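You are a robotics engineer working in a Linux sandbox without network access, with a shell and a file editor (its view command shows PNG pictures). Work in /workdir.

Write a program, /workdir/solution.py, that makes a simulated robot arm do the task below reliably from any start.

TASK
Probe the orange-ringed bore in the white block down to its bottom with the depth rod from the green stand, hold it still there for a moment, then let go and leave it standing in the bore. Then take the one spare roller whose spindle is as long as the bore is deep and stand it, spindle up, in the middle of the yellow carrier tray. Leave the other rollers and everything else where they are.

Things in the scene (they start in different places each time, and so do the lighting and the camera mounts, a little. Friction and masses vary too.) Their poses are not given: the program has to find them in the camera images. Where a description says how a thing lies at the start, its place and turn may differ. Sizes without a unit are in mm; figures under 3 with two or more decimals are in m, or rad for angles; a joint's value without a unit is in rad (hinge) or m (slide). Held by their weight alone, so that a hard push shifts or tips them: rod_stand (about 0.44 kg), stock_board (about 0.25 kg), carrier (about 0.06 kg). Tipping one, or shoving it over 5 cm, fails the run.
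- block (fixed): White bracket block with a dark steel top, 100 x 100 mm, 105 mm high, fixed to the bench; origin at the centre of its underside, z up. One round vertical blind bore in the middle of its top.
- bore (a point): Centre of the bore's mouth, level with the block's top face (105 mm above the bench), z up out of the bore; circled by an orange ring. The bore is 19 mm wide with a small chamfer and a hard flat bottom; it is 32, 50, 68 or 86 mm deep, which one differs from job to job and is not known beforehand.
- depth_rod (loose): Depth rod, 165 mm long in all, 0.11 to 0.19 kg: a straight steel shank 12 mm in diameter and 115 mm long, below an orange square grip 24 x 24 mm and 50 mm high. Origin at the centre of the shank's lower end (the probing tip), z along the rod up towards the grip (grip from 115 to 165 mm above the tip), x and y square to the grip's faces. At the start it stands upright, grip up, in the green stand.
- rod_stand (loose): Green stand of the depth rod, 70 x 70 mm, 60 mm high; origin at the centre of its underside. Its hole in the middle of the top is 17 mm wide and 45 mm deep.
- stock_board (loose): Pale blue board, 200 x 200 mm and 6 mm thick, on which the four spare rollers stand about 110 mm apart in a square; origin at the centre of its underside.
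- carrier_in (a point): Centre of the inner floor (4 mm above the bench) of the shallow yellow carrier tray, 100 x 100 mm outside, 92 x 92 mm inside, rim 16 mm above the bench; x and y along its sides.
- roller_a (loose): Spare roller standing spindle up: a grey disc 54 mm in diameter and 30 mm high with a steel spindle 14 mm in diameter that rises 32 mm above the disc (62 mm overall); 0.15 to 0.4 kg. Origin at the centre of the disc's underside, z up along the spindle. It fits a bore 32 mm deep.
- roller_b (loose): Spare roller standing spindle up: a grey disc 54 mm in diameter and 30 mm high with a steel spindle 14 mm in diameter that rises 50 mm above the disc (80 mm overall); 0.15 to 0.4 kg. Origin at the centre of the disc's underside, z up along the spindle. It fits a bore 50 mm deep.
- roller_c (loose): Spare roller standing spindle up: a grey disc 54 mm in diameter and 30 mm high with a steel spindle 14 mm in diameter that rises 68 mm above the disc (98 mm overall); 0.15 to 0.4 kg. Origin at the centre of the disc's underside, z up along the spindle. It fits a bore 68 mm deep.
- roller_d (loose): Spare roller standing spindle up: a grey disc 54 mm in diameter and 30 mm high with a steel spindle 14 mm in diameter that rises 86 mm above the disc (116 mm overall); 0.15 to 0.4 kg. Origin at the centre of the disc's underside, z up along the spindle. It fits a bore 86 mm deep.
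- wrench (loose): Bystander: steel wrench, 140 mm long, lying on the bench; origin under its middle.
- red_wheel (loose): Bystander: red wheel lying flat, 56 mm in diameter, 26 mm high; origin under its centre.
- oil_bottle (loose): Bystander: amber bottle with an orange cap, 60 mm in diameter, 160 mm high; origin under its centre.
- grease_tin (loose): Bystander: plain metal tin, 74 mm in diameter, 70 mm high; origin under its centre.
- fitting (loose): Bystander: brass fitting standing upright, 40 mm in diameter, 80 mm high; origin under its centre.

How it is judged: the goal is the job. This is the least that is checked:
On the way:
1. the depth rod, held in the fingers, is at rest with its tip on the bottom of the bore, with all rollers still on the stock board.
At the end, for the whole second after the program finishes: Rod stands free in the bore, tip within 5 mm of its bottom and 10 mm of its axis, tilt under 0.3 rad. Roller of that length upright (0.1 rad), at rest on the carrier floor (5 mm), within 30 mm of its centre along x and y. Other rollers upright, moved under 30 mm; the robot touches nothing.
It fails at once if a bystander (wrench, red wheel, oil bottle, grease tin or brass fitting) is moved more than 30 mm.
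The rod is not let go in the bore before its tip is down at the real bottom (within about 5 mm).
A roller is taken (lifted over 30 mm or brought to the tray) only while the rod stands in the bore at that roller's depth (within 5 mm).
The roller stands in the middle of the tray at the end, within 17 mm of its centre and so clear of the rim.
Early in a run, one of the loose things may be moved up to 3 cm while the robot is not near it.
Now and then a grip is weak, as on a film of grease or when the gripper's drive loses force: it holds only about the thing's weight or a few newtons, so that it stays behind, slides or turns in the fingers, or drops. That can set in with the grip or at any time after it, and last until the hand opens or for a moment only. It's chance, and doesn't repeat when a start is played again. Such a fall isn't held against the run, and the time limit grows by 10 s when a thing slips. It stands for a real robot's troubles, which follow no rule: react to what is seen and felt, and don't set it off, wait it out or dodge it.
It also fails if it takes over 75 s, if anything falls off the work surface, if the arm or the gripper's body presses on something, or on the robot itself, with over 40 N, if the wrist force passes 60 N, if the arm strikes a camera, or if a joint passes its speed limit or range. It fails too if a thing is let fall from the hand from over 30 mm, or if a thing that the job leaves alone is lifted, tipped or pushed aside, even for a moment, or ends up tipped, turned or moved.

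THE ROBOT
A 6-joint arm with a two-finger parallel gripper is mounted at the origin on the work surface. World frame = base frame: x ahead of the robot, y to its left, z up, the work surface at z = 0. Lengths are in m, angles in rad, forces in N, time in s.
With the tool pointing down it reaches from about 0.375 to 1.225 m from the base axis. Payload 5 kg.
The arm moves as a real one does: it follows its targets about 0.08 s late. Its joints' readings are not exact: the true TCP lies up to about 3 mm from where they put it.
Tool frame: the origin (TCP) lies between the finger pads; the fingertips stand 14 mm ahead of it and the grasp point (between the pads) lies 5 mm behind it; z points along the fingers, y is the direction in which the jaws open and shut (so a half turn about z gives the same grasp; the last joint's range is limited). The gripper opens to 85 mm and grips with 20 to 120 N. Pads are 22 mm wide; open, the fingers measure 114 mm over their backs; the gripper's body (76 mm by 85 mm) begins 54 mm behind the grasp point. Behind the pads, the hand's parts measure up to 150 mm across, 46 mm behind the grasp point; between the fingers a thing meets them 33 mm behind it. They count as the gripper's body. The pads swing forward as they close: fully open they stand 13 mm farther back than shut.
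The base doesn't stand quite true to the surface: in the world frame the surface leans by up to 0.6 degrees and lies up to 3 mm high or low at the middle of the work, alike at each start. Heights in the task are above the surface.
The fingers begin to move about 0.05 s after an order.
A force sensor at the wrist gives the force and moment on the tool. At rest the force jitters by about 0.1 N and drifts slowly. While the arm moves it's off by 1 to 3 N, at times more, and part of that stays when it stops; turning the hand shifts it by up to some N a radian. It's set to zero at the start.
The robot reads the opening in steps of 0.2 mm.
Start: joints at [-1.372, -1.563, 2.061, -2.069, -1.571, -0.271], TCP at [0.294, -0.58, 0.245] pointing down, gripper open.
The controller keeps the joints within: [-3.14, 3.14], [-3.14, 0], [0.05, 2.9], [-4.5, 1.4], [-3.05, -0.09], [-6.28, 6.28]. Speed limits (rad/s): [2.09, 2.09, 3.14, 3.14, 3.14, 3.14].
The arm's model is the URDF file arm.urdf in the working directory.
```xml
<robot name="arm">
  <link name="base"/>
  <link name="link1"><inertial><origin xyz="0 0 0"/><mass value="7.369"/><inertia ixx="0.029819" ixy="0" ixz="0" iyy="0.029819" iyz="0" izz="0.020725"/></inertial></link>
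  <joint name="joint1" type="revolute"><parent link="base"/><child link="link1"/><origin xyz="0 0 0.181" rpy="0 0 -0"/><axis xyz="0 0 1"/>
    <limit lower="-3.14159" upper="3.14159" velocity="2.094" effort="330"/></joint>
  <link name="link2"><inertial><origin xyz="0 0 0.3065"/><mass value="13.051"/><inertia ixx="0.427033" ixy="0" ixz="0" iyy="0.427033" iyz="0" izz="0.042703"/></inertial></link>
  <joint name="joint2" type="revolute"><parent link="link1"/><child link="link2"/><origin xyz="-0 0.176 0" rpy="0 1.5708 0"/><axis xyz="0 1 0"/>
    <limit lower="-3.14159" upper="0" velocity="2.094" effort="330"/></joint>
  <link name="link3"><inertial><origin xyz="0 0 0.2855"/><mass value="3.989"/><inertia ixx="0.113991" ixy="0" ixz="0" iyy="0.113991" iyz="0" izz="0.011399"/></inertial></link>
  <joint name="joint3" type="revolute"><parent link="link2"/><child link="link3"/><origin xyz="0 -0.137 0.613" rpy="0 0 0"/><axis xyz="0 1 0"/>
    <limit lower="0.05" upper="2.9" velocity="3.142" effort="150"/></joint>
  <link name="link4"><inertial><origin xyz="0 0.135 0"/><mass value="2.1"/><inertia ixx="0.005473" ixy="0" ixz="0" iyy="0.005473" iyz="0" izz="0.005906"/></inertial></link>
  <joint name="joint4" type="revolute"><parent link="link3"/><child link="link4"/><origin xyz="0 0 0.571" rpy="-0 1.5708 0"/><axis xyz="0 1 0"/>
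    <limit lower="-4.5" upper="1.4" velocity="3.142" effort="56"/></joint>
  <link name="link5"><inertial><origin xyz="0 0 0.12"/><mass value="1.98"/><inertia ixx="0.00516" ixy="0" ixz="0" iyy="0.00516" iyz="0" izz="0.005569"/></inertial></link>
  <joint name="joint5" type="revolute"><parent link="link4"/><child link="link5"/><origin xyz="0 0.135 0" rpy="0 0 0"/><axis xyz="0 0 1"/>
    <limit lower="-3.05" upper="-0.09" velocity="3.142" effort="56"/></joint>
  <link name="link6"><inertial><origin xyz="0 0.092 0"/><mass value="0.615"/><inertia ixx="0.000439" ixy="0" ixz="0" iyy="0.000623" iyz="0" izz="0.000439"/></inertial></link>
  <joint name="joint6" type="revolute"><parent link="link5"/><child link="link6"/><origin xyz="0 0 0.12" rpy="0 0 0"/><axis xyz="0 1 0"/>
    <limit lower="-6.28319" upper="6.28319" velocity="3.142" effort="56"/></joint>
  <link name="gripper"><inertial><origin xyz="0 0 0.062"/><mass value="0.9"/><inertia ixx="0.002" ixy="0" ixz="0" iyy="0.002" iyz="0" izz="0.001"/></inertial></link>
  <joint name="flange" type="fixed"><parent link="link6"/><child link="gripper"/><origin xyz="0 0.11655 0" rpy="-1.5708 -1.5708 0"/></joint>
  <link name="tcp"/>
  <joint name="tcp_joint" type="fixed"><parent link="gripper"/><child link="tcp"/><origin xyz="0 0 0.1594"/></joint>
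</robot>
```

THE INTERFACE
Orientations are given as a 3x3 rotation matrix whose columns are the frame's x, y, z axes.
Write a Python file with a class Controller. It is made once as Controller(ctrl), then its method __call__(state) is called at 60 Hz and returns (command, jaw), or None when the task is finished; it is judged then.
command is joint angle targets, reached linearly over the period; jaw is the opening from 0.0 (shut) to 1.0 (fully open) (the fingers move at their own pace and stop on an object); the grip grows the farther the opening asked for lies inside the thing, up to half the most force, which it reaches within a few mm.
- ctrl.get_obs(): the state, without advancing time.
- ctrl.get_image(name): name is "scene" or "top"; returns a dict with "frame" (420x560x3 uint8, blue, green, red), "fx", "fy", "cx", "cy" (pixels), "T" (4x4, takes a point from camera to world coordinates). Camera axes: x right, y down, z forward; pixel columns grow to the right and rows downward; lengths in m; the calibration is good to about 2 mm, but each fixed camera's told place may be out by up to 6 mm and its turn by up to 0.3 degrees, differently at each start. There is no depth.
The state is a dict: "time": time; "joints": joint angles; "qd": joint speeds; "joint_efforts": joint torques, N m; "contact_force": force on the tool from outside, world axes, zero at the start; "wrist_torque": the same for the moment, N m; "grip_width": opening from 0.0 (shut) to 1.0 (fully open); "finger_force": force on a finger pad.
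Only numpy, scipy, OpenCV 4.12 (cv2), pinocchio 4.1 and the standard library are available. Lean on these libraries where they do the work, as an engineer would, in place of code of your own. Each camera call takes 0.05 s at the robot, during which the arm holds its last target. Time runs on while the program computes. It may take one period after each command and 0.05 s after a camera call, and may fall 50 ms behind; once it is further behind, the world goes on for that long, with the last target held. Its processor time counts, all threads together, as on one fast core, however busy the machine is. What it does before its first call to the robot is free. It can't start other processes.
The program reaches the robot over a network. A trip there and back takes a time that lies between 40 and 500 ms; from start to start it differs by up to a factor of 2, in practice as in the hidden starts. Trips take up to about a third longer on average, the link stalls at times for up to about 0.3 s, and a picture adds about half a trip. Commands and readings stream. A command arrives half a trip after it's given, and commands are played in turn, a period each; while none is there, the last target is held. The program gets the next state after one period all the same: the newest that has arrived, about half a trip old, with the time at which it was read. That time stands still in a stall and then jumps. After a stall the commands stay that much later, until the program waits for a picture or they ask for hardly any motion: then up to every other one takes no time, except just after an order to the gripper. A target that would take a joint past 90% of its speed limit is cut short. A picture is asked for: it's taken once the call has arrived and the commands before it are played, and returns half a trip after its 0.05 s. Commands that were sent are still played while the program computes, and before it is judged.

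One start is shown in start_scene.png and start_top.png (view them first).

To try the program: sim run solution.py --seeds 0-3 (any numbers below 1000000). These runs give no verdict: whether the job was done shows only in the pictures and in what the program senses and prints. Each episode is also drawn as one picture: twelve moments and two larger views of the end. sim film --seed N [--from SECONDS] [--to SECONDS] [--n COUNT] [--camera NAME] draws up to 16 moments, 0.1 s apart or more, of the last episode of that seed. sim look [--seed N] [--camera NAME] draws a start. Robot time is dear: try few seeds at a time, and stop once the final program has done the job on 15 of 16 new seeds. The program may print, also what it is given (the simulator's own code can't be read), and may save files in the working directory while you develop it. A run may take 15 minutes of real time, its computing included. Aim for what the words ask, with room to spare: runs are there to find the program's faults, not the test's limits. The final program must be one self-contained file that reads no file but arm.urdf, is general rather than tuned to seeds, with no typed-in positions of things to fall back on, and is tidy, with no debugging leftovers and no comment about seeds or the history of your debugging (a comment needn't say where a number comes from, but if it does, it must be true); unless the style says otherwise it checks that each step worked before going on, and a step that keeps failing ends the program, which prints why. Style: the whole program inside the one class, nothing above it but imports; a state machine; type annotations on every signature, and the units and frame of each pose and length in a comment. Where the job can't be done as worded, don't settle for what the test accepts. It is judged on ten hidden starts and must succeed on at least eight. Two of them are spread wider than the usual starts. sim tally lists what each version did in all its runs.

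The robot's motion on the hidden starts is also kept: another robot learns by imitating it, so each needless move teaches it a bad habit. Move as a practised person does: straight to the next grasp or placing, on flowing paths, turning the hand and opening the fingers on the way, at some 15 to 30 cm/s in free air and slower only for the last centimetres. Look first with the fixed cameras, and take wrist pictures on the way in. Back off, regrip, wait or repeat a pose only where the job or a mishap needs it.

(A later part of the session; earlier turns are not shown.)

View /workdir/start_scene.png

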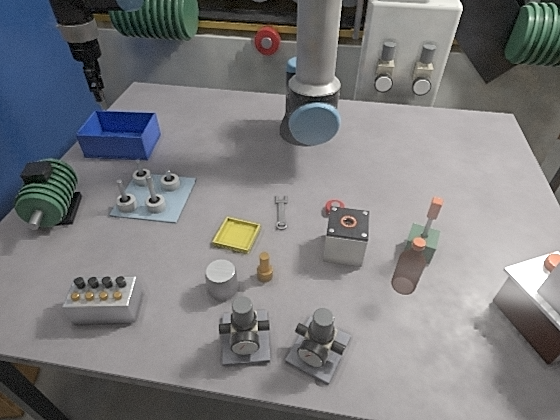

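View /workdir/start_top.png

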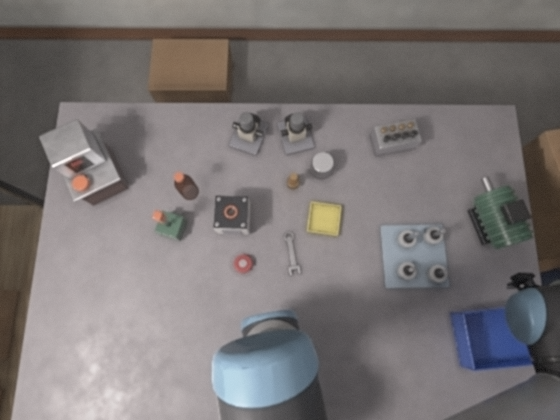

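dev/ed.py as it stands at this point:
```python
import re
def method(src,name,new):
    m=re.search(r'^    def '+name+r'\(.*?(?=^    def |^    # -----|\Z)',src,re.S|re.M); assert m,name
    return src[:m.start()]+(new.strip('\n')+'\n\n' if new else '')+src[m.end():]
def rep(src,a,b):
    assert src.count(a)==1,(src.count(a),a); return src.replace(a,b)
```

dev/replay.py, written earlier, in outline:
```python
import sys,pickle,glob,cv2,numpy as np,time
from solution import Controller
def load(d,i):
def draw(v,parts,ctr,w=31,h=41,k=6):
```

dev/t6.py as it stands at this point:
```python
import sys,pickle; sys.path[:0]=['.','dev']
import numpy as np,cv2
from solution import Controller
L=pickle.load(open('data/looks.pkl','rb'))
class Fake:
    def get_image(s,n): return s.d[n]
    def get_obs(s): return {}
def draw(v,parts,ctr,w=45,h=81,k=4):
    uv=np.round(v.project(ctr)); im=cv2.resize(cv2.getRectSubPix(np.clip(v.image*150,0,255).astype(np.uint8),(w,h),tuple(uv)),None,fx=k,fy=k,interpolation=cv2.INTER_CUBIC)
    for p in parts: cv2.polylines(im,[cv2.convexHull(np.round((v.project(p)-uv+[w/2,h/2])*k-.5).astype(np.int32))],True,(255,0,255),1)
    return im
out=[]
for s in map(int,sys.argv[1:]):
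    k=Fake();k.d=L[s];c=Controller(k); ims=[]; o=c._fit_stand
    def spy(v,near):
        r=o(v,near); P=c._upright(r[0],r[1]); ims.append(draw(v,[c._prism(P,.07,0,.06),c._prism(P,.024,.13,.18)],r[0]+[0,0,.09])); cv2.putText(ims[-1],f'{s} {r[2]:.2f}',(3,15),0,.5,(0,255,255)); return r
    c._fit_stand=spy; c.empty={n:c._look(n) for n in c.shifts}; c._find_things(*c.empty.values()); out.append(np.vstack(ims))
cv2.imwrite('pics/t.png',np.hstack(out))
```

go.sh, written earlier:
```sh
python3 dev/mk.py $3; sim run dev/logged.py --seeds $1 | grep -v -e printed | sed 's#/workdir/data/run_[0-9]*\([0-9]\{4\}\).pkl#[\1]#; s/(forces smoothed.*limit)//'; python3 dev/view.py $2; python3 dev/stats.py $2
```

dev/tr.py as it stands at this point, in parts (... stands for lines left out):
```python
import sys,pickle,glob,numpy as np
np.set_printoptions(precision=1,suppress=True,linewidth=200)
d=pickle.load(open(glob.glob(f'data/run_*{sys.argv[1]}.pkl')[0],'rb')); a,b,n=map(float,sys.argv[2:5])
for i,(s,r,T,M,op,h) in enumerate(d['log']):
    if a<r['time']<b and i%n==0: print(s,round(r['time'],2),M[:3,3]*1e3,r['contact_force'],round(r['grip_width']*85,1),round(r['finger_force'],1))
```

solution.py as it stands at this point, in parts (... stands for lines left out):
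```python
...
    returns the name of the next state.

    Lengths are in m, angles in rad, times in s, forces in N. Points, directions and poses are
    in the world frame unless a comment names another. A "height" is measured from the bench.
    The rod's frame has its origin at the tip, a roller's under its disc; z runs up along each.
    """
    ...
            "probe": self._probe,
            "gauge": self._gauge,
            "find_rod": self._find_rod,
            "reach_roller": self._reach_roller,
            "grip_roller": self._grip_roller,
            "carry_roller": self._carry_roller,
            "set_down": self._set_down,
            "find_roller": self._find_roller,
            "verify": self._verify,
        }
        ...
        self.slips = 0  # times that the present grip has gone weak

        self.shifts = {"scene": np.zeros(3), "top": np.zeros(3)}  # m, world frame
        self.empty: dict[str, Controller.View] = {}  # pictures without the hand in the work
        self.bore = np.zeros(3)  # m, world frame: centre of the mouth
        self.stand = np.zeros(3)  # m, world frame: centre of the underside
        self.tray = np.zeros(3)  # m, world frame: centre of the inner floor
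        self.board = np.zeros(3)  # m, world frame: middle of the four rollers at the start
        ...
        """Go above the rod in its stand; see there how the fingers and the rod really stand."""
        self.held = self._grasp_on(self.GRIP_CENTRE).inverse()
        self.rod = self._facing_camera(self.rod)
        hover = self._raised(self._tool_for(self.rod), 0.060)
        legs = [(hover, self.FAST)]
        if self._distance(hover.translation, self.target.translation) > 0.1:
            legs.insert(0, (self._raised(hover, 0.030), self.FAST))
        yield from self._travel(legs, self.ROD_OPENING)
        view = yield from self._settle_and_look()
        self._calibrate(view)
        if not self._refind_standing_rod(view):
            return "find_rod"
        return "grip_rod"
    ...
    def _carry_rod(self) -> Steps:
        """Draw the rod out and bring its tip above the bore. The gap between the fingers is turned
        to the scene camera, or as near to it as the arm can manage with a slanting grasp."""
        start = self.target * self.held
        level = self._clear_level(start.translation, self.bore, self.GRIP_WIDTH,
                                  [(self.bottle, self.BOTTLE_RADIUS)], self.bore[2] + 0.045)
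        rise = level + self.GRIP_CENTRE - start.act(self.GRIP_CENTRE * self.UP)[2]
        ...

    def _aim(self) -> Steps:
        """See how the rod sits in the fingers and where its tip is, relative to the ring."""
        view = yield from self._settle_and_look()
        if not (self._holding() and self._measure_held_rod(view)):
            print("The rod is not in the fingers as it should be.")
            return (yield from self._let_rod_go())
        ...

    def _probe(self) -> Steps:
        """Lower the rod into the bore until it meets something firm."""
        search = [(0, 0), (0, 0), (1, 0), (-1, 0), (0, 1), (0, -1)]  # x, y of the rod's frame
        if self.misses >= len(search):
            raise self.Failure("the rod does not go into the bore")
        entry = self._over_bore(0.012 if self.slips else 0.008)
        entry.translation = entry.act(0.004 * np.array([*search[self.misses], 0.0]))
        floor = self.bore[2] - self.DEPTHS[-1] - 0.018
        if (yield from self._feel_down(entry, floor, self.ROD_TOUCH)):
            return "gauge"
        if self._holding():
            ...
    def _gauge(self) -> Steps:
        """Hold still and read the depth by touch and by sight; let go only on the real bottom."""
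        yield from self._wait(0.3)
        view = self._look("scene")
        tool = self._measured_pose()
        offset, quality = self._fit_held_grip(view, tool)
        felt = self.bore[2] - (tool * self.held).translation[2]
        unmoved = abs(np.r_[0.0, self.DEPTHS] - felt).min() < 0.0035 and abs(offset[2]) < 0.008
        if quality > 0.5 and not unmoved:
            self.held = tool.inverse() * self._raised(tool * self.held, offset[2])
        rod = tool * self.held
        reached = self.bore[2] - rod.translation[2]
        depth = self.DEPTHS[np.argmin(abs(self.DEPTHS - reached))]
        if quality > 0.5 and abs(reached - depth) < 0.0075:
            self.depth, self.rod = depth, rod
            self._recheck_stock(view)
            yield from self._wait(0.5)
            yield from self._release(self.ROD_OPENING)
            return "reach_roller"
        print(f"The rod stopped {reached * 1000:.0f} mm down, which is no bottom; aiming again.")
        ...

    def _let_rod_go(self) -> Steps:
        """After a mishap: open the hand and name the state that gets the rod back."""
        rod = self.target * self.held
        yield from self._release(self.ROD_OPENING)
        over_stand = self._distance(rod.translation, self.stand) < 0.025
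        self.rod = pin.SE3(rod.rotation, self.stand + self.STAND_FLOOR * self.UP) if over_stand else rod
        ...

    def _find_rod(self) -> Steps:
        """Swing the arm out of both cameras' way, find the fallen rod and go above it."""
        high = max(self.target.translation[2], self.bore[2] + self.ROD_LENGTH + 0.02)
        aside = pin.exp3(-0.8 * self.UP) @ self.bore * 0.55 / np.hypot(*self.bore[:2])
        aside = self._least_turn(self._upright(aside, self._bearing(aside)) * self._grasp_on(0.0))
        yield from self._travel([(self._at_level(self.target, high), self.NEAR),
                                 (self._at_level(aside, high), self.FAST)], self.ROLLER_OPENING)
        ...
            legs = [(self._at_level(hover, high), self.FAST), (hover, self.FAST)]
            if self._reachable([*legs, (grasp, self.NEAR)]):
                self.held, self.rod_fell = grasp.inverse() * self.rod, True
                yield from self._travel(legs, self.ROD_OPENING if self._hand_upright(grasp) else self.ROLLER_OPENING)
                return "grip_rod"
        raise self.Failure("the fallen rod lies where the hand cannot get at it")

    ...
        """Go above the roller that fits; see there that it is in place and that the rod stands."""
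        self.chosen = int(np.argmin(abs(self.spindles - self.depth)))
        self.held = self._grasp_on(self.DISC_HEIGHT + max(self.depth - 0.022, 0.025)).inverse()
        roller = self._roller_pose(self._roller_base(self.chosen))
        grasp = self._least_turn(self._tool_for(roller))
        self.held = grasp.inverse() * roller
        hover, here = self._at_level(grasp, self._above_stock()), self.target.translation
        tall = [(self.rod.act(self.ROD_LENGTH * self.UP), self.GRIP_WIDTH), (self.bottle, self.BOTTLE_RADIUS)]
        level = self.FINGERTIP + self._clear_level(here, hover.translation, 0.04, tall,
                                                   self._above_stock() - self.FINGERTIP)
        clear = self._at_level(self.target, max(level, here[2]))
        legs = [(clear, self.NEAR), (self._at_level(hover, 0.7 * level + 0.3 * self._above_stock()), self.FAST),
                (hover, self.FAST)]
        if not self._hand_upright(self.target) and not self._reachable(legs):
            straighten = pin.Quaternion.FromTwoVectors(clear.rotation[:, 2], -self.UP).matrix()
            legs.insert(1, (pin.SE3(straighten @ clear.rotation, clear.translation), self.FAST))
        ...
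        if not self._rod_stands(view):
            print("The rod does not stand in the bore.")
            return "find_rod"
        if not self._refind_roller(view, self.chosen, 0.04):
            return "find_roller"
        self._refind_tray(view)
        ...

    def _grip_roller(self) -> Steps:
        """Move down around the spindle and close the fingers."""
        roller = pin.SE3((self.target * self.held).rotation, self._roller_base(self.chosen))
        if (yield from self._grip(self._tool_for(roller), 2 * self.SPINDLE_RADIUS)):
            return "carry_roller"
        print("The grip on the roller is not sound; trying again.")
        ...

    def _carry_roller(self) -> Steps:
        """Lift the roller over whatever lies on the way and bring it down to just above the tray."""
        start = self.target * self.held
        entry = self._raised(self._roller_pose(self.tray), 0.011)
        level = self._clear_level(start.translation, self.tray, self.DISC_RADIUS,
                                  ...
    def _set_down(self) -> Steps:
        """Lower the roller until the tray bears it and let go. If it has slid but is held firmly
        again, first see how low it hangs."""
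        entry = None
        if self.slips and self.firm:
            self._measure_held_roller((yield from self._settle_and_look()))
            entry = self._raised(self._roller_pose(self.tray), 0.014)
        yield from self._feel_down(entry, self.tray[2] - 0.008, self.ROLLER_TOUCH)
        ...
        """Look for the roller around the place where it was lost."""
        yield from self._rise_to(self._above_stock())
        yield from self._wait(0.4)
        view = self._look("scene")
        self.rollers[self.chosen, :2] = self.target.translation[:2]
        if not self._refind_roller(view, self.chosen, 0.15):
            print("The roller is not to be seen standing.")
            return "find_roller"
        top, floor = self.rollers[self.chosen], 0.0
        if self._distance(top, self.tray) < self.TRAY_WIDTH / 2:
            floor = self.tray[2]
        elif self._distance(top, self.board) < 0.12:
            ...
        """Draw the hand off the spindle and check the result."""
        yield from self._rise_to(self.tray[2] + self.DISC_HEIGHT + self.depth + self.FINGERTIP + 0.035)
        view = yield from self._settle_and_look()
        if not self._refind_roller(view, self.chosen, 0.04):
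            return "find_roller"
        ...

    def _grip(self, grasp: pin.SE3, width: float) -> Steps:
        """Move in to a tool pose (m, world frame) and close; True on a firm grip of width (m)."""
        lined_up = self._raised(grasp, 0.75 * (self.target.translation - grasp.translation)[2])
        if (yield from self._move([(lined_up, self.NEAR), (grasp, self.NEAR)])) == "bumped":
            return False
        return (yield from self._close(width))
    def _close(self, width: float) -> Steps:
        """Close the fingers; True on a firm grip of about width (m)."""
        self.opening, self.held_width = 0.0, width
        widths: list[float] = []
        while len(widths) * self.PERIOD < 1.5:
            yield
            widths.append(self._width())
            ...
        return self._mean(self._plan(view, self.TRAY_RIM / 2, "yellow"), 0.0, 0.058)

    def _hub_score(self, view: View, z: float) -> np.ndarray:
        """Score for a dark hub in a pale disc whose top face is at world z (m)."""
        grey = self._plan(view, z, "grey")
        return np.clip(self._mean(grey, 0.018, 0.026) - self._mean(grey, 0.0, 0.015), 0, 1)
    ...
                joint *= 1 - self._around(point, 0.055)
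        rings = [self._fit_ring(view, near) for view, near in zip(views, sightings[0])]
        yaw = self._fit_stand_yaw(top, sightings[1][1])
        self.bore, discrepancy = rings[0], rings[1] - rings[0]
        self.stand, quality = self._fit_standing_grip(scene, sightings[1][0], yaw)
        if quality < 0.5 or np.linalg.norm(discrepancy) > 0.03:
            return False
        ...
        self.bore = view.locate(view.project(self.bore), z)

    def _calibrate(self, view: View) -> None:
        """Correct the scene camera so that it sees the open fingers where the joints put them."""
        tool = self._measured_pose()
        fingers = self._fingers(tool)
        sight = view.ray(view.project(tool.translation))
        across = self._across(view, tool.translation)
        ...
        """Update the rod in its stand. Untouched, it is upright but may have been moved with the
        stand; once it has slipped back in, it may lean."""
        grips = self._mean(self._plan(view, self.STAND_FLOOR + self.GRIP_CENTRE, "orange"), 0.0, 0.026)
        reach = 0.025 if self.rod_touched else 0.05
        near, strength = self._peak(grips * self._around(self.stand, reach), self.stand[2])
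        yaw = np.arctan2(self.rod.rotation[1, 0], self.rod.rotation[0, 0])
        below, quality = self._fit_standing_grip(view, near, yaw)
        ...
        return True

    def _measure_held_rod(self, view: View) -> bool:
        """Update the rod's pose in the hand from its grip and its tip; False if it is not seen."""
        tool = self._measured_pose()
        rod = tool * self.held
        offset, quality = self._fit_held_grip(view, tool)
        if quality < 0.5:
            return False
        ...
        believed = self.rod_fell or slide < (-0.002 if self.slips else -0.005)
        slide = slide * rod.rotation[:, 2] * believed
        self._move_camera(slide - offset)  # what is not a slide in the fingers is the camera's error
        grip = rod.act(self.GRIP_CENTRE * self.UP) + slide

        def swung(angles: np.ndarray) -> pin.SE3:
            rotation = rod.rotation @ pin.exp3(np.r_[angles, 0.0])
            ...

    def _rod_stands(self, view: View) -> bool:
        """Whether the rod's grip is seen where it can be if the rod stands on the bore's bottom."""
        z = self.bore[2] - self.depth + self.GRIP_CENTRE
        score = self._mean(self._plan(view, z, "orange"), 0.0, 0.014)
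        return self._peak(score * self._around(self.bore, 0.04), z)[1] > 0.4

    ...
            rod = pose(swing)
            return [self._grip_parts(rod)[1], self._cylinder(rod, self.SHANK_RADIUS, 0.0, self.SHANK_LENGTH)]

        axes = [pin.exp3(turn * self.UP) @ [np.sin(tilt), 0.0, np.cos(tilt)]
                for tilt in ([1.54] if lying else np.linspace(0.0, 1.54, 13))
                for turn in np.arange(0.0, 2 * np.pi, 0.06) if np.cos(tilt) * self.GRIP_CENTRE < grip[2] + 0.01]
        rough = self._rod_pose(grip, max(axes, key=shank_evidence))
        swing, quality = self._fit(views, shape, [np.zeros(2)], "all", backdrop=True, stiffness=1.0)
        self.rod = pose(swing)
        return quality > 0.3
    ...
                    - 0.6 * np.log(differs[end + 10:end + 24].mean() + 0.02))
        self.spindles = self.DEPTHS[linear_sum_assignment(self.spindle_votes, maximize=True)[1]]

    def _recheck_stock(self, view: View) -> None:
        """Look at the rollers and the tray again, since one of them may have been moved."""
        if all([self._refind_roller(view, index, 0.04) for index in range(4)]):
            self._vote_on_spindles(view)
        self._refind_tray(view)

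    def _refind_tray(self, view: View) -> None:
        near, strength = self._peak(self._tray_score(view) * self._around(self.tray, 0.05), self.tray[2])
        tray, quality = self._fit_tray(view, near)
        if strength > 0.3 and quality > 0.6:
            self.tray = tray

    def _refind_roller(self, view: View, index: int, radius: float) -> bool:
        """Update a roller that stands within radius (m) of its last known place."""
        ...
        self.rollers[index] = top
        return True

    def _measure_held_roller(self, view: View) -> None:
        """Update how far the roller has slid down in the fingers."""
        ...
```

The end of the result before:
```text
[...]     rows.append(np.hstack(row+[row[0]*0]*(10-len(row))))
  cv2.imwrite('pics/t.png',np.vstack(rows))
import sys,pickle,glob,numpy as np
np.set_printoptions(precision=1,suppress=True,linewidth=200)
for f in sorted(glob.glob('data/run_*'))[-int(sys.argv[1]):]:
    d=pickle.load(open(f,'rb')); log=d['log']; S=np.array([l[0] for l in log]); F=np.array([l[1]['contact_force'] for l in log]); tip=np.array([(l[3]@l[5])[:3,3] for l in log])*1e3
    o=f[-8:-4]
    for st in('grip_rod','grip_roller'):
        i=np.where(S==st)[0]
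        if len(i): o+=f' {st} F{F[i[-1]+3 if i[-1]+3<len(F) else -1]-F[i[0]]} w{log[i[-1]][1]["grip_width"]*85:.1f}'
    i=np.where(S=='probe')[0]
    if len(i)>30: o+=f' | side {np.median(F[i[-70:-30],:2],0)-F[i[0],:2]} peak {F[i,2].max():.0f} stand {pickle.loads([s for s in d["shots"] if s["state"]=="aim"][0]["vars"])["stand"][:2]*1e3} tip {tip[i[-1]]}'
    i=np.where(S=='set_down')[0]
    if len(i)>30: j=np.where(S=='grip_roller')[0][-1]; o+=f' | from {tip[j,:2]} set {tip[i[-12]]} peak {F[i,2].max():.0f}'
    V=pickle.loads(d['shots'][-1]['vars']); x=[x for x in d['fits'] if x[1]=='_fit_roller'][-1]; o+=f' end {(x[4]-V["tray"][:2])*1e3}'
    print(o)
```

```bash
cd /workdir && cp solution.py dev/v13.py && cat > dev/e14.py <<'EOF'
import sys; sys.path.insert(0,'dev')
from ed import *
s=open('solution.py').read()
s=rep(s,'''        self.empty: dict[str, Controller.View] = {}  # pictures without the hand in the work
''','''        self.empty: dict[str, Controller.View] = {}  # pictures without the hand in the work
        self.unvoted: list[Controller.View] = []  # scene pictures not yet searched for the spindles' ends
''')
s=rep(s,'''        view = yield from self._settle_and_look()
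        self._calibrate(view)
        if not self._refind_standing_rod(view):''','''        view = yield from self._settle_and_look()
        self.unvoted.append(view)
        self._calibrate(view)
        if not self._refind_standing_rod(view):''')
s=rep(s,'''        view = yield from self._settle_and_look()
        if not (self._holding() and self._measure_held_rod(view)):''','''        view = yield from self._settle_and_look()
        self.unvoted.append(view)
        if not (self._holding() and self._measure_held_rod(view)):''')
s=method(s,'_recheck_stock','''
    def _recheck_stock(self, view: View) -> None:
        """Look at the rollers and the tray again, since one of them may have been moved. If the
        rollers stand where they did, the pictures taken on the way count for the spindles too."""
        before = self.rollers.copy()
        if all([self._refind_roller(view, index) for index in range(4)]):
            unmoved = abs(self.rollers - before).max() < 0.005
            for picture in [view, *(self.unvoted if unmoved else [])]:
                self._vote_on_spindles(picture)
        self.unvoted.clear()
        self._refind_tray(view)
''')
s=method(s,'_refind_roller','''
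    def _refind_roller(self, view: View, index: int, lost: bool = False) -> bool:
        """Update a roller that stands near its last known place. One that was lost is sought
        farther away, leaving out the hand, and has to be seen more plainly."""
        last = self.rollers[index]
        score = self._hub_score(view, last[2]) * self._around(last, 0.15 if lost else 0.04)
        for other in [*np.delete(self.rollers, index, axis=0), view.locate(view.project(self.bore), last[2])]:
            score *= 1 - self._around(other, 0.04)
        if lost:
            score *= 1 - self._around(view.locate(view.project(self.target.translation), last[2]), 0.07)
        top, quality = self._fit_roller(view, [last, self._peak(score, last[2])[0]],
                                        self._spindles_in_front(view, index))
        strength = self._peak(score * self._around(top, 0.006), last[2])[1]
        if strength * quality < (0.25 if lost else 0.15):
            return False
        self.rollers[index] = top
        return True
''')
s=s.replace('self._refind_roller(view, self.chosen, 0.04)','self._refind_roller(view, self.chosen)').replace('self._refind_roller(view, self.chosen, 0.15)','self._refind_roller(view, self.chosen, lost=True)')
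open('solution.py','w').write(s.rstrip('\n')+'\n')
EOF
python3 dev/e14.py
cat > dev/t5.py <<'EOF'
import sys,glob,pickle,time,itertools; sys.path[:0]=['.','dev']
import numpy as np
from replay import load
for f in sorted(glob.glob('data/run_*'))[2:]:
    d=pickle.load(open(f,'rb')); o=f[-8:-4]; prev=[]
    for i,sh in enumerate(d['shots']):
        if sh['name']!='scene': continue
        try: c,v=load(d,i)
        except Exception as e: continue
        if sh['state'] in('reach_rod','aim'): prev.append(sh)
        pk=c._peak; fr=c._fit_roller; rec=[]
        def p2(*a): r=pk(*a); rec.append(r[1]); return r
        def f2(*a): r=fr(*a); rec.append(r[1]); return r
        c._peak=p2; c._fit_roller=f2
        if sh['state']=='gauge':
            c.unvoted=[c.View('scene',p['shot'],c.shifts['scene']) for p in prev]; sp=c.spindles.copy(); t=time.process_time(); c._recheck_stock(v); t=time.process_time()-t
            sc=sorted(sum(c.spindle_votes[i,p[i]] for i in range(4)) for p in itertools.permutations(range(4)))
            o+=f' G {min(rec[3*k+1]*rec[3*k+2] for k in range(4)):.2f} m{sc[-1]-sc[-2]:.0f} same={(sp==c.spindles).all()} {t*1e3:.0f}ms'
        if sh['state'] in('reach_roller','verify','find_roller'):
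            if sh['state']=='find_roller': c.rollers[c.chosen,:2]=c.target.translation[:2]
            ok=c._refind_roller(v,c.chosen,sh['state']=='find_roller'); o+=f' {sh["state"][:4]} {ok} {rec[-1]*rec[-2]:.2f}'
    print(o)
EOF
python3 dev/t5.py
```

```text
4343 G 0.36 m16 same=True 157ms reac True 0.55 veri True 0.55
9059 G 0.41 m26 same=True 164ms G 0.41 m36 same=True 147ms G 0.41 m45 same=True 144ms reac True 0.41 veri True 0.42
0553 G 0.32 m42 same=True 149ms reac True 0.32 find True 0.31 reac True 0.31 veri True 0.27
7047 G 0.47 m38 same=True 177ms reac True 0.55 veri True 0.50
1941 G 0.46 m24 same=True 145ms reac True 0.50 veri True 0.40
6495 G 0.55 m20 same=True 160ms G 0.55 m27 same=True 162ms reac True 0.56 veri True 0.56
2563 G 0.56 m20 same=True 159ms reac True 0.54 veri True 0.54
1563 G 0.41 m28 same=True 138ms reac True 0.40 veri True 0.42
4219 G 0.52 m13 same=True 157ms reac True 0.54 veri True 0.49
9869 G 0.54 m30 same=True 153ms reac True 0.63 veri True 0.61
4058 G 0.62 m19 same=True 134ms reac True 0.69 find False 0.00 find False 0.00 find False 0.00 find False 0.01 find False 0.00
2095
3906 G 0.59 m25 same=True 142ms reac True 0.67 veri True 0.60
1478 G 0.31 m9 same=False 157ms reac True 0.45 veri True 0.50
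4226 G 0.39 m22 same=True 166ms reac True 0.45 veri True 0.44
7422 G 0.39 m36 same=True 145ms reac True 0.47 veri True 0.36
7875 G 0.40 m11 same=True 151ms reac True 0.51 veri True 0.42
4318 G 0.33 m29 same=True 166ms reac True 0.34 veri True 0.39
7970 G 0.46 m26 same=True 150ms reac True 0.65 veri True 0.66
5204 G 0.43 m18 same=True 140ms reac True 0.46 veri True 0.44
6167 G 0.46 m26 same=True 147ms reac True 0.66 find False 0.12 reac False 0.06 reac False 0.05 reac False 0.04 find False 0.04 find False 0.04 find False 0.04 find False 0.04
2786 G 0.32 m16 same=False 175ms reac True 0.44 find False 0.07 reac False 0.06 find False 0.23 reac True 0.21 reac True 0.18 reac True 0.19
3918
```

```bash
cd /workdir && cat > dev/t6.py <<'EOF'
import sys,glob,pickle,time,itertools; sys.path[:0]=['.','dev']
import numpy as np,cv2
from replay import load
rows=[]
for id in sys.argv[1:]:
    f=glob.glob(f'data/run_*{id}.pkl')[0]; d=pickle.load(open(f,'rb'))
    g=[i for i,s in enumerate(d['shots']) if s['state']=='gauge'][0]
    c,v=load(d,g); [c._refind_roller(v,i) for i in range(4)]; row=[]; tot=0
    for sh in d['shots'][:g+1]:
        if sh['name']!='scene': continue
        w=c.View('scene',sh['shot'],c.shifts['scene']); c.spindle_votes[:]=0; c._vote_on_spindles(w); tot=tot+c.spindle_votes
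        sc=sorted(sum(c.spindle_votes[i,p[i]] for i in range(4)) for p in itertools.permutations(range(4)))
        print(id,sh['state'],c.spindles*1e3,round(sc[-1]-sc[-2],1))
        uv=np.round(w.project(c.rollers.mean(0)+[0,0,.03])); im=cv2.resize(cv2.getRectSubPix(sh['shot']['frame'],(81,81),tuple(uv)),None,fx=5,fy=5,interpolation=cv2.INTER_CUBIC)
        for r,l in zip(c.rollers,c.spindles):
            for p in (r,r+[0,0,l]): cv2.circle(im,tuple(np.round((w.project(p)-uv+40.5)*5-.5).astype(int)),1,(0,0,255),-1)
        row.append(im)
    print(' used',pickle.loads(d['shots'][g+1]['vars'])['spindles']*1e3, 'depth',pickle.loads(d['shots'][g+1]['vars'])['depth'])
    rows.append(np.hstack((row+row)[:4]))
cv2.imwrite('pics/t.png',np.vstack(rows))
EOF
python3 dev/t6.py 1478 2786
```

View /workdir/pics/t.png

```text
1478 survey [32. 68. 86. 50.] 0.7
1478 reach_rod [32. 86. 68. 50.] 4.1
1478 aim [32. 86. 68. 50.] 2.8
1478 gauge [32. 86. 68. 50.] 2.6
 used [32. 86. 68. 50.] depth 0.068
2786 survey [32. 68. 86. 50.] 0.6
2786 reach_rod [32. 86. 68. 50.] 4.1
2786 aim [32. 86. 68. 50.] 2.0
2786 find_rod [32. 86. 68. 50.] 1.6
2786 aim [32. 86. 68. 50.] 3.0
2786 aim [32. 86. 68. 50.] 2.9
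2786 gauge [32. 86. 68. 50.] 2.8
 used [32. 86. 68. 50.] depth 0.068
```

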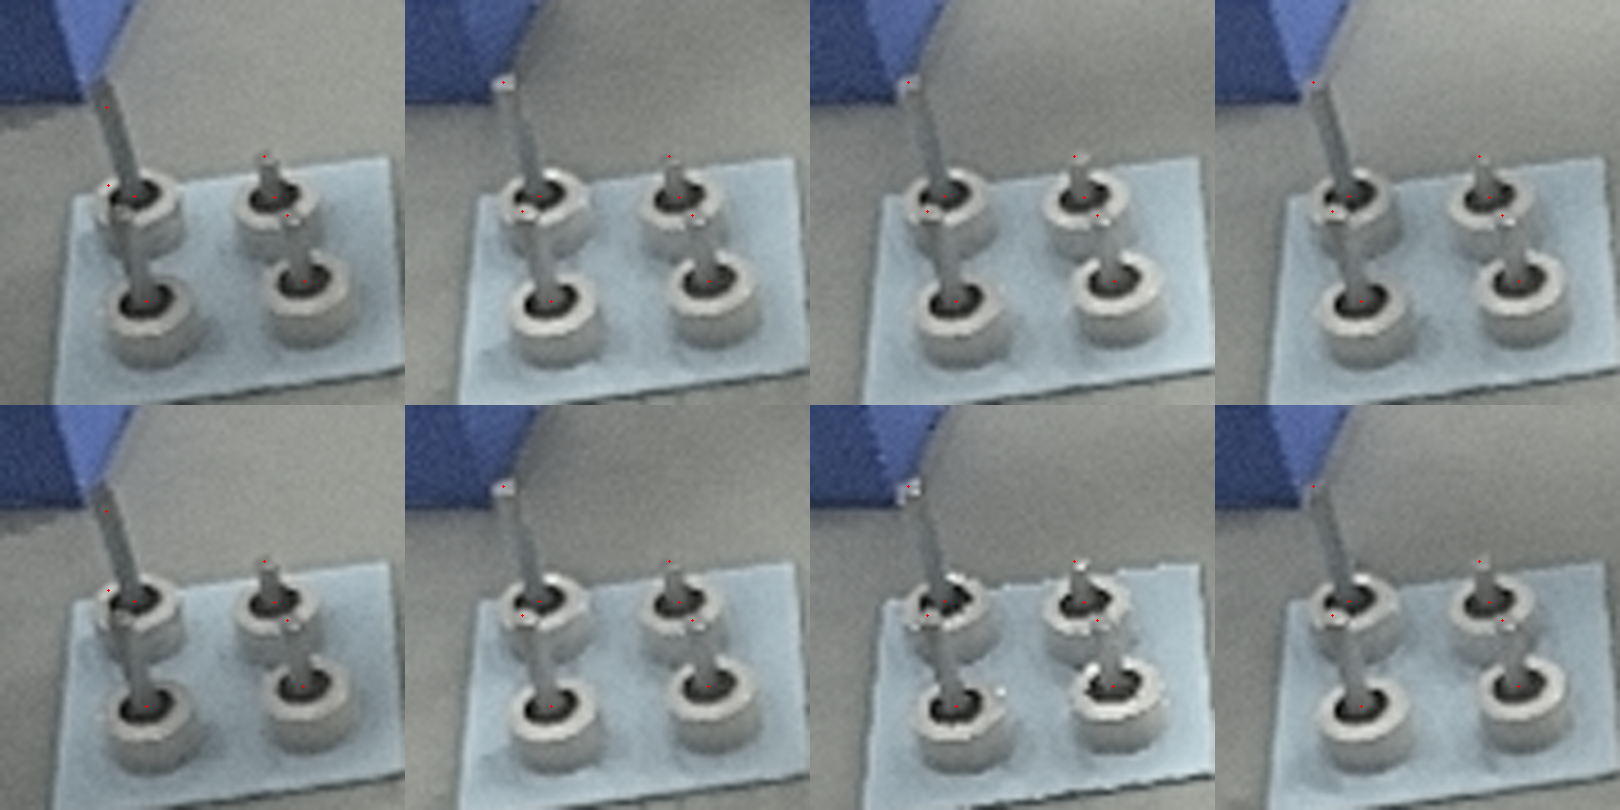

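```bash
cd /workdir && tail -22 solution.py; python3 - <<'EOF'
import re,ast,glob,pickle
s=open('solution.py').read()
for n in set(re.findall(r'def (\w+)',s))|set(re.findall(r'\b[A-Z][A-Z_]{2,}\b',s))|set(re.findall(r'self\.(\w+)',s)):
    if len(re.findall(r'\b'+n+r'\b',s))<2: print('once',n)
for f in ast.walk(ast.parse(s)):
    if isinstance(f,ast.FunctionDef):
        if f.returns is None or any(a.annotation is None and a.arg!='self' for a in f.args.args): print('annot',f.name)
        if not ast.get_docstring(f): print('nodoc',f.name,f.lineno)
print(max(map(len,s.split('\n'))), sum(len(l)>110 for l in s.split('\n')))
for f in sorted(glob.glob('data/run_*')):
    d=pickle.load(open(f,'rb'))
    if any(x['state']=='set_down' for x in d['shots']): print(f,[ (x[1],x[4],x[5]) for x in d['fits'] if 'held_roller' in x[1]])
EOF
```

```text
            score *= 1 - self._around(view.locate(view.project(self.target.translation), last[2]), 0.07)
        top, quality = self._fit_roller(view, [last, self._peak(score, last[2])[0]],
                                        self._spindles_in_front(view, index))
        strength = self._peak(score * self._around(top, 0.006), last[2])[1]
        if strength * quality < (0.25 if lost else 0.15):
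            return False
        self.rollers[index] = top
        return True

    def _measure_held_roller(self, view: View) -> None:
        """Update how far the roller has slid down in the fingers."""
        tool = self._measured_pose()
        fingers, top = self._fingers(tool)[:2], (tool * self.held).act(self.DISC_HEIGHT * self.UP)

        def shape(slide: np.ndarray) -> list[np.ndarray]:
            return fingers + self._roller_parts(top - slide[0] * self.UP)

        guesses = [np.array([slide]) for slide in np.arange(0.0, 0.041, 0.005)]
        region = [self._cylinder(self._upright(top), self.DISC_RADIUS, -0.050, -0.005)]
        slide, quality = self._fit([view], shape, guesses, "all", region, 1, True)
        if quality > 0.5 and slide[0] > 0.003:
            self.held = tool.inverse() * self._raised(tool * self.held, -slide[0])
once WARP_INVERSE_MAP
once CC_STAT_AREA
once LOCAL_WORLD_ALIGNED
once __call__
once BORDER_REPLICATE
once MORPH_ELLIPSE
nodoc __init__ 113
nodoc __call__ 167
nodoc _run 185
nodoc _roller_in_tray 537
nodoc _holding 588
nodoc _wait 626
nodoc _look 779
nodoc _settle_and_look 784
nodoc _ring_score 856
nodoc _rod_score 863
nodoc _tray_score 867
nodoc _refind_tray 1291
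nodoc __init__ 68
nodoc residuals 944
nodoc shape 966
nodoc shape 973
nodoc shape 990
nodoc shape 1002
nodoc shape 1033
nodoc shape 1111
nodoc darkness 1114
nodoc swung 1157
nodoc shape 1161
nodoc shank_evidence 1231
nodoc pose 1240
nodoc shape 1243
nodoc shape 1319
117 3
data/run_1799221662467028972.pkl [('_measure_held_roller', array([-0.00099566]), np.float64(0.7628442125047294))]
data/run_1799221936176274343.pkl [('_measure_held_roller', array([1.77564104e-05]), np.float64(0.6069398073002892))]
data/run_1799221946658369059.pkl [('_measure_held_roller', array([0.00419588]), np.float64(0.6727631919436626))]
data/run_1799221956240260553.pkl [('_measure_held_roller', array([0.00327877]), np.float64(0.54780678399896))]
data/run_1799221956409997047.pkl [('_measure_held_roller', array([-0.00021054]), np.float64(0.5726185833441795))]
data/run_1799221992226661941.pkl [('_measure_held_roller', array([-0.00218083]), np.float64(0.6734330702963045))]
data/run_1799222005028176495.pkl [('_measure_held_roller', array([-0.00174573]), np.float64(0.5317224398169151))]
```

```bash
cd /workdir && cat > dev/e15.py <<'EOF'
import sys,re; sys.path.insert(0,'dev')
from ed import *
s=open('solution.py').read()
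def doc(name,text):
    global s
    m=re.search(r'^    def '+name+r'\(.*?:\n',s,re.S|re.M); assert m,name
    s=s[:m.end()]+'        """'+text+'"""\n'+s[m.end():]
doc('__call__','Advance the state machine one period; returns joint targets (rad) and the jaw, or None.')
doc('_run','Pass from state to state until the job is done or one state has come up too often.')
doc('_roller_in_tray','Whether the chosen roller was last seen in the middle of the tray.')
doc('_holding','Whether the fingers still have the thing between them.')
doc('_wait','Hold the target for a time (s).')
doc('_look','Take a picture with the named camera and catch up with the readings.')
doc('_settle_and_look','Let the arm come to rest at its target and take a scene picture.')
doc('_ring_score','Plan of scores for a warm-coloured ring around a dark hole, level with the block\'s top.')
doc('_rod_score','Plan of scores for an orange grip above a green stand.')
doc('_tray_score','Plan of scores for a yellow patch as large as the tray.')
doc('_refind_tray','Update the tray if it is plainly seen near its last known place.')
s=rep(s,'"""Score for a dark hub in a pale disc','"""Plan of scores for a dark hub in a pale disc')
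s=rep(s,'''    in the world frame unless a comment names another. A "height"''','''    in the world frame unless a comment names another. A "height"''')
s=rep(s,'''        hover = self._raised(self._tool_for(self.rod), 0.060)
''','''        hover = self._raised(self._tool_for(self.rod), 0.060)  # m, world frame: tool pose
''')
s=rep(s,'''        start = self.target * self.held
        level = self._clear_level(start.translation, self.bore''','''        start = self.target * self.held  # m, world frame, as are the rod poses in legs
        level = self._clear_level(start.translation, self.bore''')
s=rep(s,'''        search = [(0, 0), (0, 0), (1, 0), (-1, 0), (0, 1), (0, -1)]  # x, y of the rod's frame
''','''        search = [(0, 0), (0, 0), (1, 0), (-1, 0), (0, 1), (0, -1)]  # steps of 0.004 m, rod's frame
''')
s=rep(s,'''        entry = self._over_bore(0.012 if self.slips else 0.008)
''','''        entry = self._over_bore(0.012 if self.slips else 0.008)  # m, world frame: rod pose
''')
s=rep(s,'''        floor = self.bore[2] - self.DEPTHS[-1] - 0.018
''','''        floor = self.bore[2] - self.DEPTHS[-1] - 0.018  # m, world z
''')
s=rep(s,'''        view = self._look("scene")
        tool = self._measured_pose()
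        offset, quality = self._fit_held_grip(view, tool)
        felt = self.bore[2] - (tool * self.held).translation[2]
''','''        view = self._look("scene")
        tool = self._measured_pose()  # m, world frame
        offset, quality = self._fit_held_grip(view, tool)
        felt = self.bore[2] - (tool * self.held).translation[2]  # m below the mouth
''')
s=rep(s,'''        rod = tool * self.held
        reached = self.bore[2] - rod.translation[2]
''','''        rod = tool * self.held  # m, world frame
        reached = self.bore[2] - rod.translation[2]  # m below the mouth
''')
s=rep(s,'''        rod = self.target * self.held
        yield from self._release''','''        rod = self.target * self.held  # m, world frame
        yield from self._release''')
s=rep(s,'''self.bore[2] + self.ROD_LENGTH + 0.02)
        aside = pin.exp3(-0.8 * self.UP) @ self.bore * 0.55 / np.hypot(*self.bore[:2])
''','''self.bore[2] + self.ROD_LENGTH + 0.02)  # m, world z
        aside = pin.exp3(-0.8 * self.UP) @ self.bore * 0.55 / np.hypot(*self.bore[:2])  # m, world frame
''')
s=rep(s,'''                yield from self._travel(legs, self.ROD_OPENING if self._hand_upright(grasp) else self.ROLLER_OPENING)
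''','''                opening = self.ROD_OPENING if self._hand_upright(grasp) else self.ROLLER_OPENING
                yield from self._travel(legs, opening)
''')
s=rep(s,'''        roller = self._roller_pose(self._roller_base(self.chosen))
        grasp = self._least_turn(self._tool_for(roller))
''','''        roller = self._roller_pose(self._roller_base(self.chosen))  # m, world frame
        grasp = self._least_turn(self._tool_for(roller))  # m, world frame, as are the tool poses below
''')
s=rep(s,'''        legs = [(clear, self.NEAR), (self._at_level(hover, 0.7 * level + 0.3 * self._above_stock()), self.FAST),
                (hover, self.FAST)]
''','''        over = self._at_level(hover, 0.7 * level + 0.3 * self._above_stock())
        legs = [(clear, self.NEAR), (over, self.FAST), (hover, self.FAST)]
''')
s=rep(s,'''self._roller_base(self.chosen))
        if (yield''','''self._roller_base(self.chosen))  # m, world frame
        if (yield''')
s=rep(s,'''        start = self.target * self.held
        entry = self._raised(self._roller''','''        start = self.target * self.held  # m, world frame, as are the roller poses below
        entry = self._raised(self._roller''')
s=rep(s,'''        entry = None
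        if self.slips''','''        entry = None  # m, world frame: roller pose from which to feel down, if not the present one
        if self.slips''')
s=rep(s,'''        top, floor = self.rollers[self.chosen], 0.0
''','''        top, floor = self.rollers[self.chosen], 0.0  # m, world frame: disc's top, z of what it stands on
''')
s=rep(s,'''        axes = [pin.exp3(turn * self.UP) @ [np.sin(tilt), 0.0, np.cos(tilt)]
                for tilt in ([1.54] if lying else np.linspace(0.0, 1.54, 13))
                for turn in np.arange(0.0, 2 * np.pi, 0.06) if np.cos(tilt) * self.GRIP_CENTRE < grip[2] + 0.01]
''','''        axes = [pin.exp3(turn * self.UP) @ [np.sin(tilt), 0.0, np.cos(tilt)]
                for tilt in ([1.54] if lying else np.linspace(0.0, 1.54, 13))
                if np.cos(tilt) * self.GRIP_CENTRE < grip[2] + 0.01
                for turn in np.arange(0.0, 2 * np.pi, 0.06)]
''')
s=rep(s,'''        grip = rod.act(self.GRIP_CENTRE * self.UP) + slide
''','''        grip = rod.act(self.GRIP_CENTRE * self.UP) + slide  # m, world frame
''')
s=rep(s,'''        lined_up = self._raised(grasp, 0.75 * (self.target.translation - grasp.translation)[2])
''','''        lined_up = self._raised(grasp, 0.75 * (self.target.translation - grasp.translation)[2])  # m, world frame
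''') if False else s
s=rep(s,'''        start = self.target * self.held
        if not (yield from self._carry(legs, run_out)):''','''        start = self.target * self.held  # m, world frame
        if not (yield from self._carry(legs, run_out)):''')
s=rep(s,'''        widths: list[float] = []
''','''        widths: list[float] = []  # m
''')
s=rep(s,'''        self.bore, discrepancy = rings[0], rings[1] - rings[0]
''','''        self.bore, discrepancy = rings[0], rings[1] - rings[0]  # m, world frame
''')
s=rep(s,'''        """Correct the scene camera so that it sees the open fingers where the joints put them."""
        tool = self._measured_pose()
''','''        """Correct the scene camera so that it sees the open fingers where the joints put them."""
        tool = self._measured_pose()  # m, world frame
''')
s=rep(s,'''False if it is not seen."""
        tool = self._measured_pose()
        rod = tool * self.held
''','''False if it is not seen."""
        tool = self._measured_pose()  # m, world frame
        rod = tool * self.held  # m, world frame
''')
s=rep(s,'''slid down in the fingers."""
        tool = self._measured_pose()
''','''slid down in the fingers."""
        tool = self._measured_pose()  # m, world frame
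''')
s=rep(s,'''        last = self.rollers[index]
''','''        last = self.rollers[index]  # m, world frame
''')
s=rep(s,'''        z = self.bore[2] - self.depth + self.GRIP_CENTRE
''','''        z = self.bore[2] - self.depth + self.GRIP_CENTRE  # m, world z
''')
s=rep(s,'''        reach = 0.025 if self.rod_touched else 0.05
''','''        reach = 0.025 if self.rod_touched else 0.05  # m
''')
open('solution.py','w').write(s)
EOF
python3 dev/e15.py && awk 'length>110{print FILENAME": "FNR": "length}' solution.py
cat > dev/inj_fake.txt <<'EOF'
        k=s.state
        if k in('carry_rod','carry_roller'):
            n=s.__dict__.setdefault('inj',{}); z=s.target.translation[2]
            if getattr(s,'prev',None)!=k: s.z0=z; n[k]=n.get(k,0)+1; s.done=False
            if not s.done and n[k]==1 and z>s.z0+0.008: s.slips+=1; s.done=True
            if not s.done and n[k]==2 and z>s.z0+0.06: s.slips+=1; s.done=True
        s.prev=k
        return r
EOF
bash dev/go.sh 38 1 dev/inj_fake.txt
```

```text
seed 38: ran (36.53 s, 0.39 s of it while the program computed)
  peaks : {'wrist_N': 21.52, 'joint_speed': 0.44}
    The rod slipped in the fingers.
    The roller slipped in the fingers.
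    Done: the bore is 32 mm deep and its roller is in the tray.
    survey@0.0 reach_rod@0.3 grip_rod@4.4 carry_rod@5.7 reach_rod@7.9 grip_rod@8.8 carry_rod@10.3 aim@12.0 probe@12.2 gauge@16.7 reach_roller@18.0 grip_roller@20.9 carry_roller@22.4 reach_roller@25.2 grip_roller@26.4 carry_roller@27.8 set_down@30.3 verify@34.1 done@35.1 
    [3262]
seed 38 drawn, picture: /workdir/pics/film_33_38.png
1 run
3262 grip_rod F[-0.1 -0.   2.3] w23.1 grip_roller F[-0.7  0.5  3.5] w12.0 | side [-0.  -0.3] peak 25 stand [350.3 280.4] tip [445.9 179.3  73.6] | from [ 462.6 -259.3] set [697.3  14.3   3.4] peak 18 end [ 4.9 -0.2]
```

View /workdir/pics/film_33_38.png

```bash
cd /workdir && cat dev/tr.py; python3 dev/tr.py 3262 29.5 34.5 9
```

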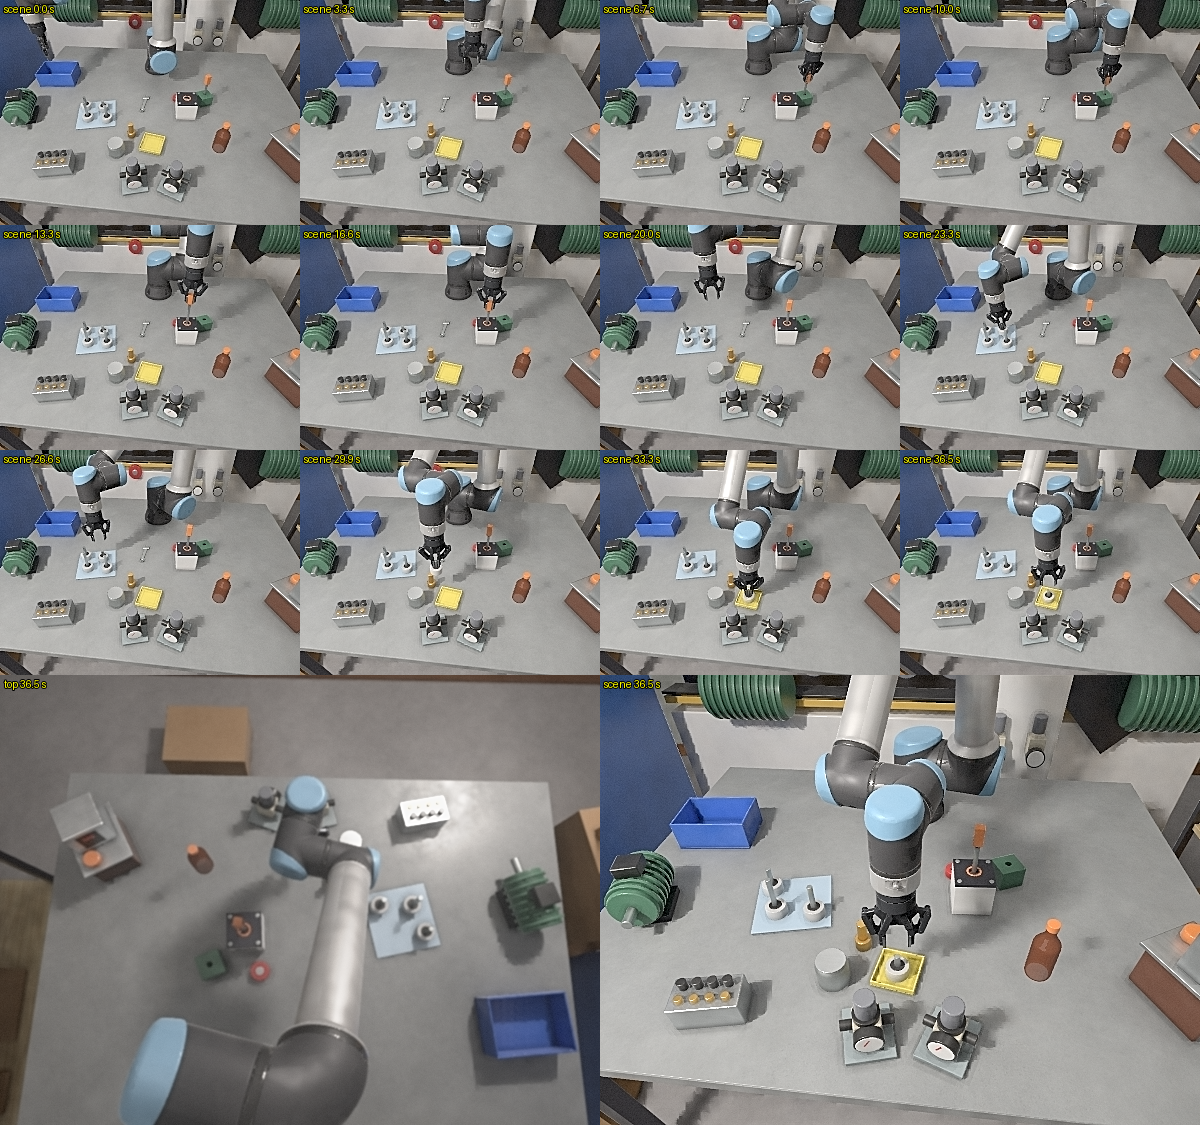

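```text
import sys,pickle,glob,numpy as np
np.set_printoptions(precision=1,suppress=True,linewidth=200)
d=pickle.load(open(glob.glob(f'data/run_*{sys.argv[1]}.pkl')[0],'rb')); a,b,n=map(float,sys.argv[2:5])
for i,(s,r,T,M,op,h) in enumerate(d['log']):
    if a<r['time']<b and i%n==0: print(s,round(r['time'],2),M[:3,3]*1e3,r['contact_force'],round(r['grip_width']*85,1),round(r['finger_force'],1))
carry_roller 29.57 [ 588.  -112.6  178.9] [ 1.3  0.7 -1.1] 12.0 58.4
carry_roller 29.73 [615.3 -80.7 178.9] [ 3.1  1.8 -2. ] 12.0 58.4
carry_roller 29.88 [644.1 -47.  178.9] [ 0.4 -0.  -1.9] 12.0 58.4
carry_roller 30.02 [669.6 -17.3 178.6] [-0.3  1.2 -1.3] 12.0 58.4
carry_roller 30.18 [690.4   6.7 172.2] [ 1.4  2.2 -0.3] 12.0 58.4
set_down 30.49 [696.3  14.3 151.9] [ 0.4  0.4 -2. ] 12.0 58.4
set_down 30.64 [696.5  14.2 152.1] [ 0.3  0.3 -1.9] 12.0 58.4
set_down 30.79 [696.5  14.2 151.4] [ 0.6  0.5 -1.8] 12.0 58.4
set_down 30.94 [696.6  14.2 145.6] [ 0.2  0.8 -1.3] 12.0 58.4
set_down 31.09 [696.6  14.2 134.4] [ 0.2 -0.5 -1.7] 12.0 58.4
set_down 31.24 [696.5  14.3 122.4] [-0.   0.6 -1.7] 12.0 58.4
set_down 31.39 [696.6  14.3 110.4] [ 0.   1.  -2.2] 12.0 58.4
set_down 31.54 [696.6  14.4  98.4] [ 0.   0.  -2.3] 12.0 58.4
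set_down 31.69 [696.6  14.4  86.4] [-0.6 -0.4 -0.4] 12.0 58.4
set_down 31.85 [696.6  14.4  74.5] [ 0.3  0.6 -2.7] 12.0 58.4
set_down 31.99 [696.5  14.5  68. ] [ 0.   0.4 -1.8] 12.0 58.4
set_down 32.14 [696.6  14.4  65.8] [ 0.2  0.3 -1.8] 12.0 58.4
set_down 32.29 [696.7  14.4  64.5] [ 0.6 -0.1 -1.8] 12.0 58.4
set_down 32.44 [696.7  14.4  63.2] [ 0.3  0.1 -1.7] 12.0 58.4
set_down 32.59 [696.7  14.4  61.8] [-0.  -0.2 -2.4] 12.0 58.4
set_down 32.74 [696.7  14.4  60.5] [ 0.7  0.7 -2.1] 12.0 58.4
set_down 32.89 [696.7  14.4  59.1] [ 0.2 -0.  -2.1] 12.0 58.4
set_down 33.05 [696.7  14.4  57.7] [-0.1  0.2 -2.1] 12.0 58.4
set_down 33.19 [696.7  14.4  56.4] [-0.   0.1 -1.7] 12.0 58.4
set_down 33.34 [696.7  14.4  55.1] [-0.   0.1 -2.4] 12.0 58.4
set_down 33.49 [696.7  14.4  53.7] [ 0.3  0.1 -2.3] 12.0 58.4
set_down 33.64 [697.4  14.3  53.3] [-4.4  1.  17.6] 12.0 60.6
set_down 33.79 [697.2  14.3  53.4] [1.7 0.6 3.3] 12.0 59.0
set_down 33.94 [697.2  14.3  53.4] [1.8 0.5 3.6] 12.0 59.0
verify 34.1 [696.9  14.4  53.1] [ 0.3  0.3 -0.1] 23.8 0.0
verify 34.24 [696.8  14.4  53.1] [ 0.2  0.3 -0.1] 44.3 0.0
verify 34.4 [696.6  14.4  55.9] [ 0.2  0.  -1.3] 45.0 0.0
```

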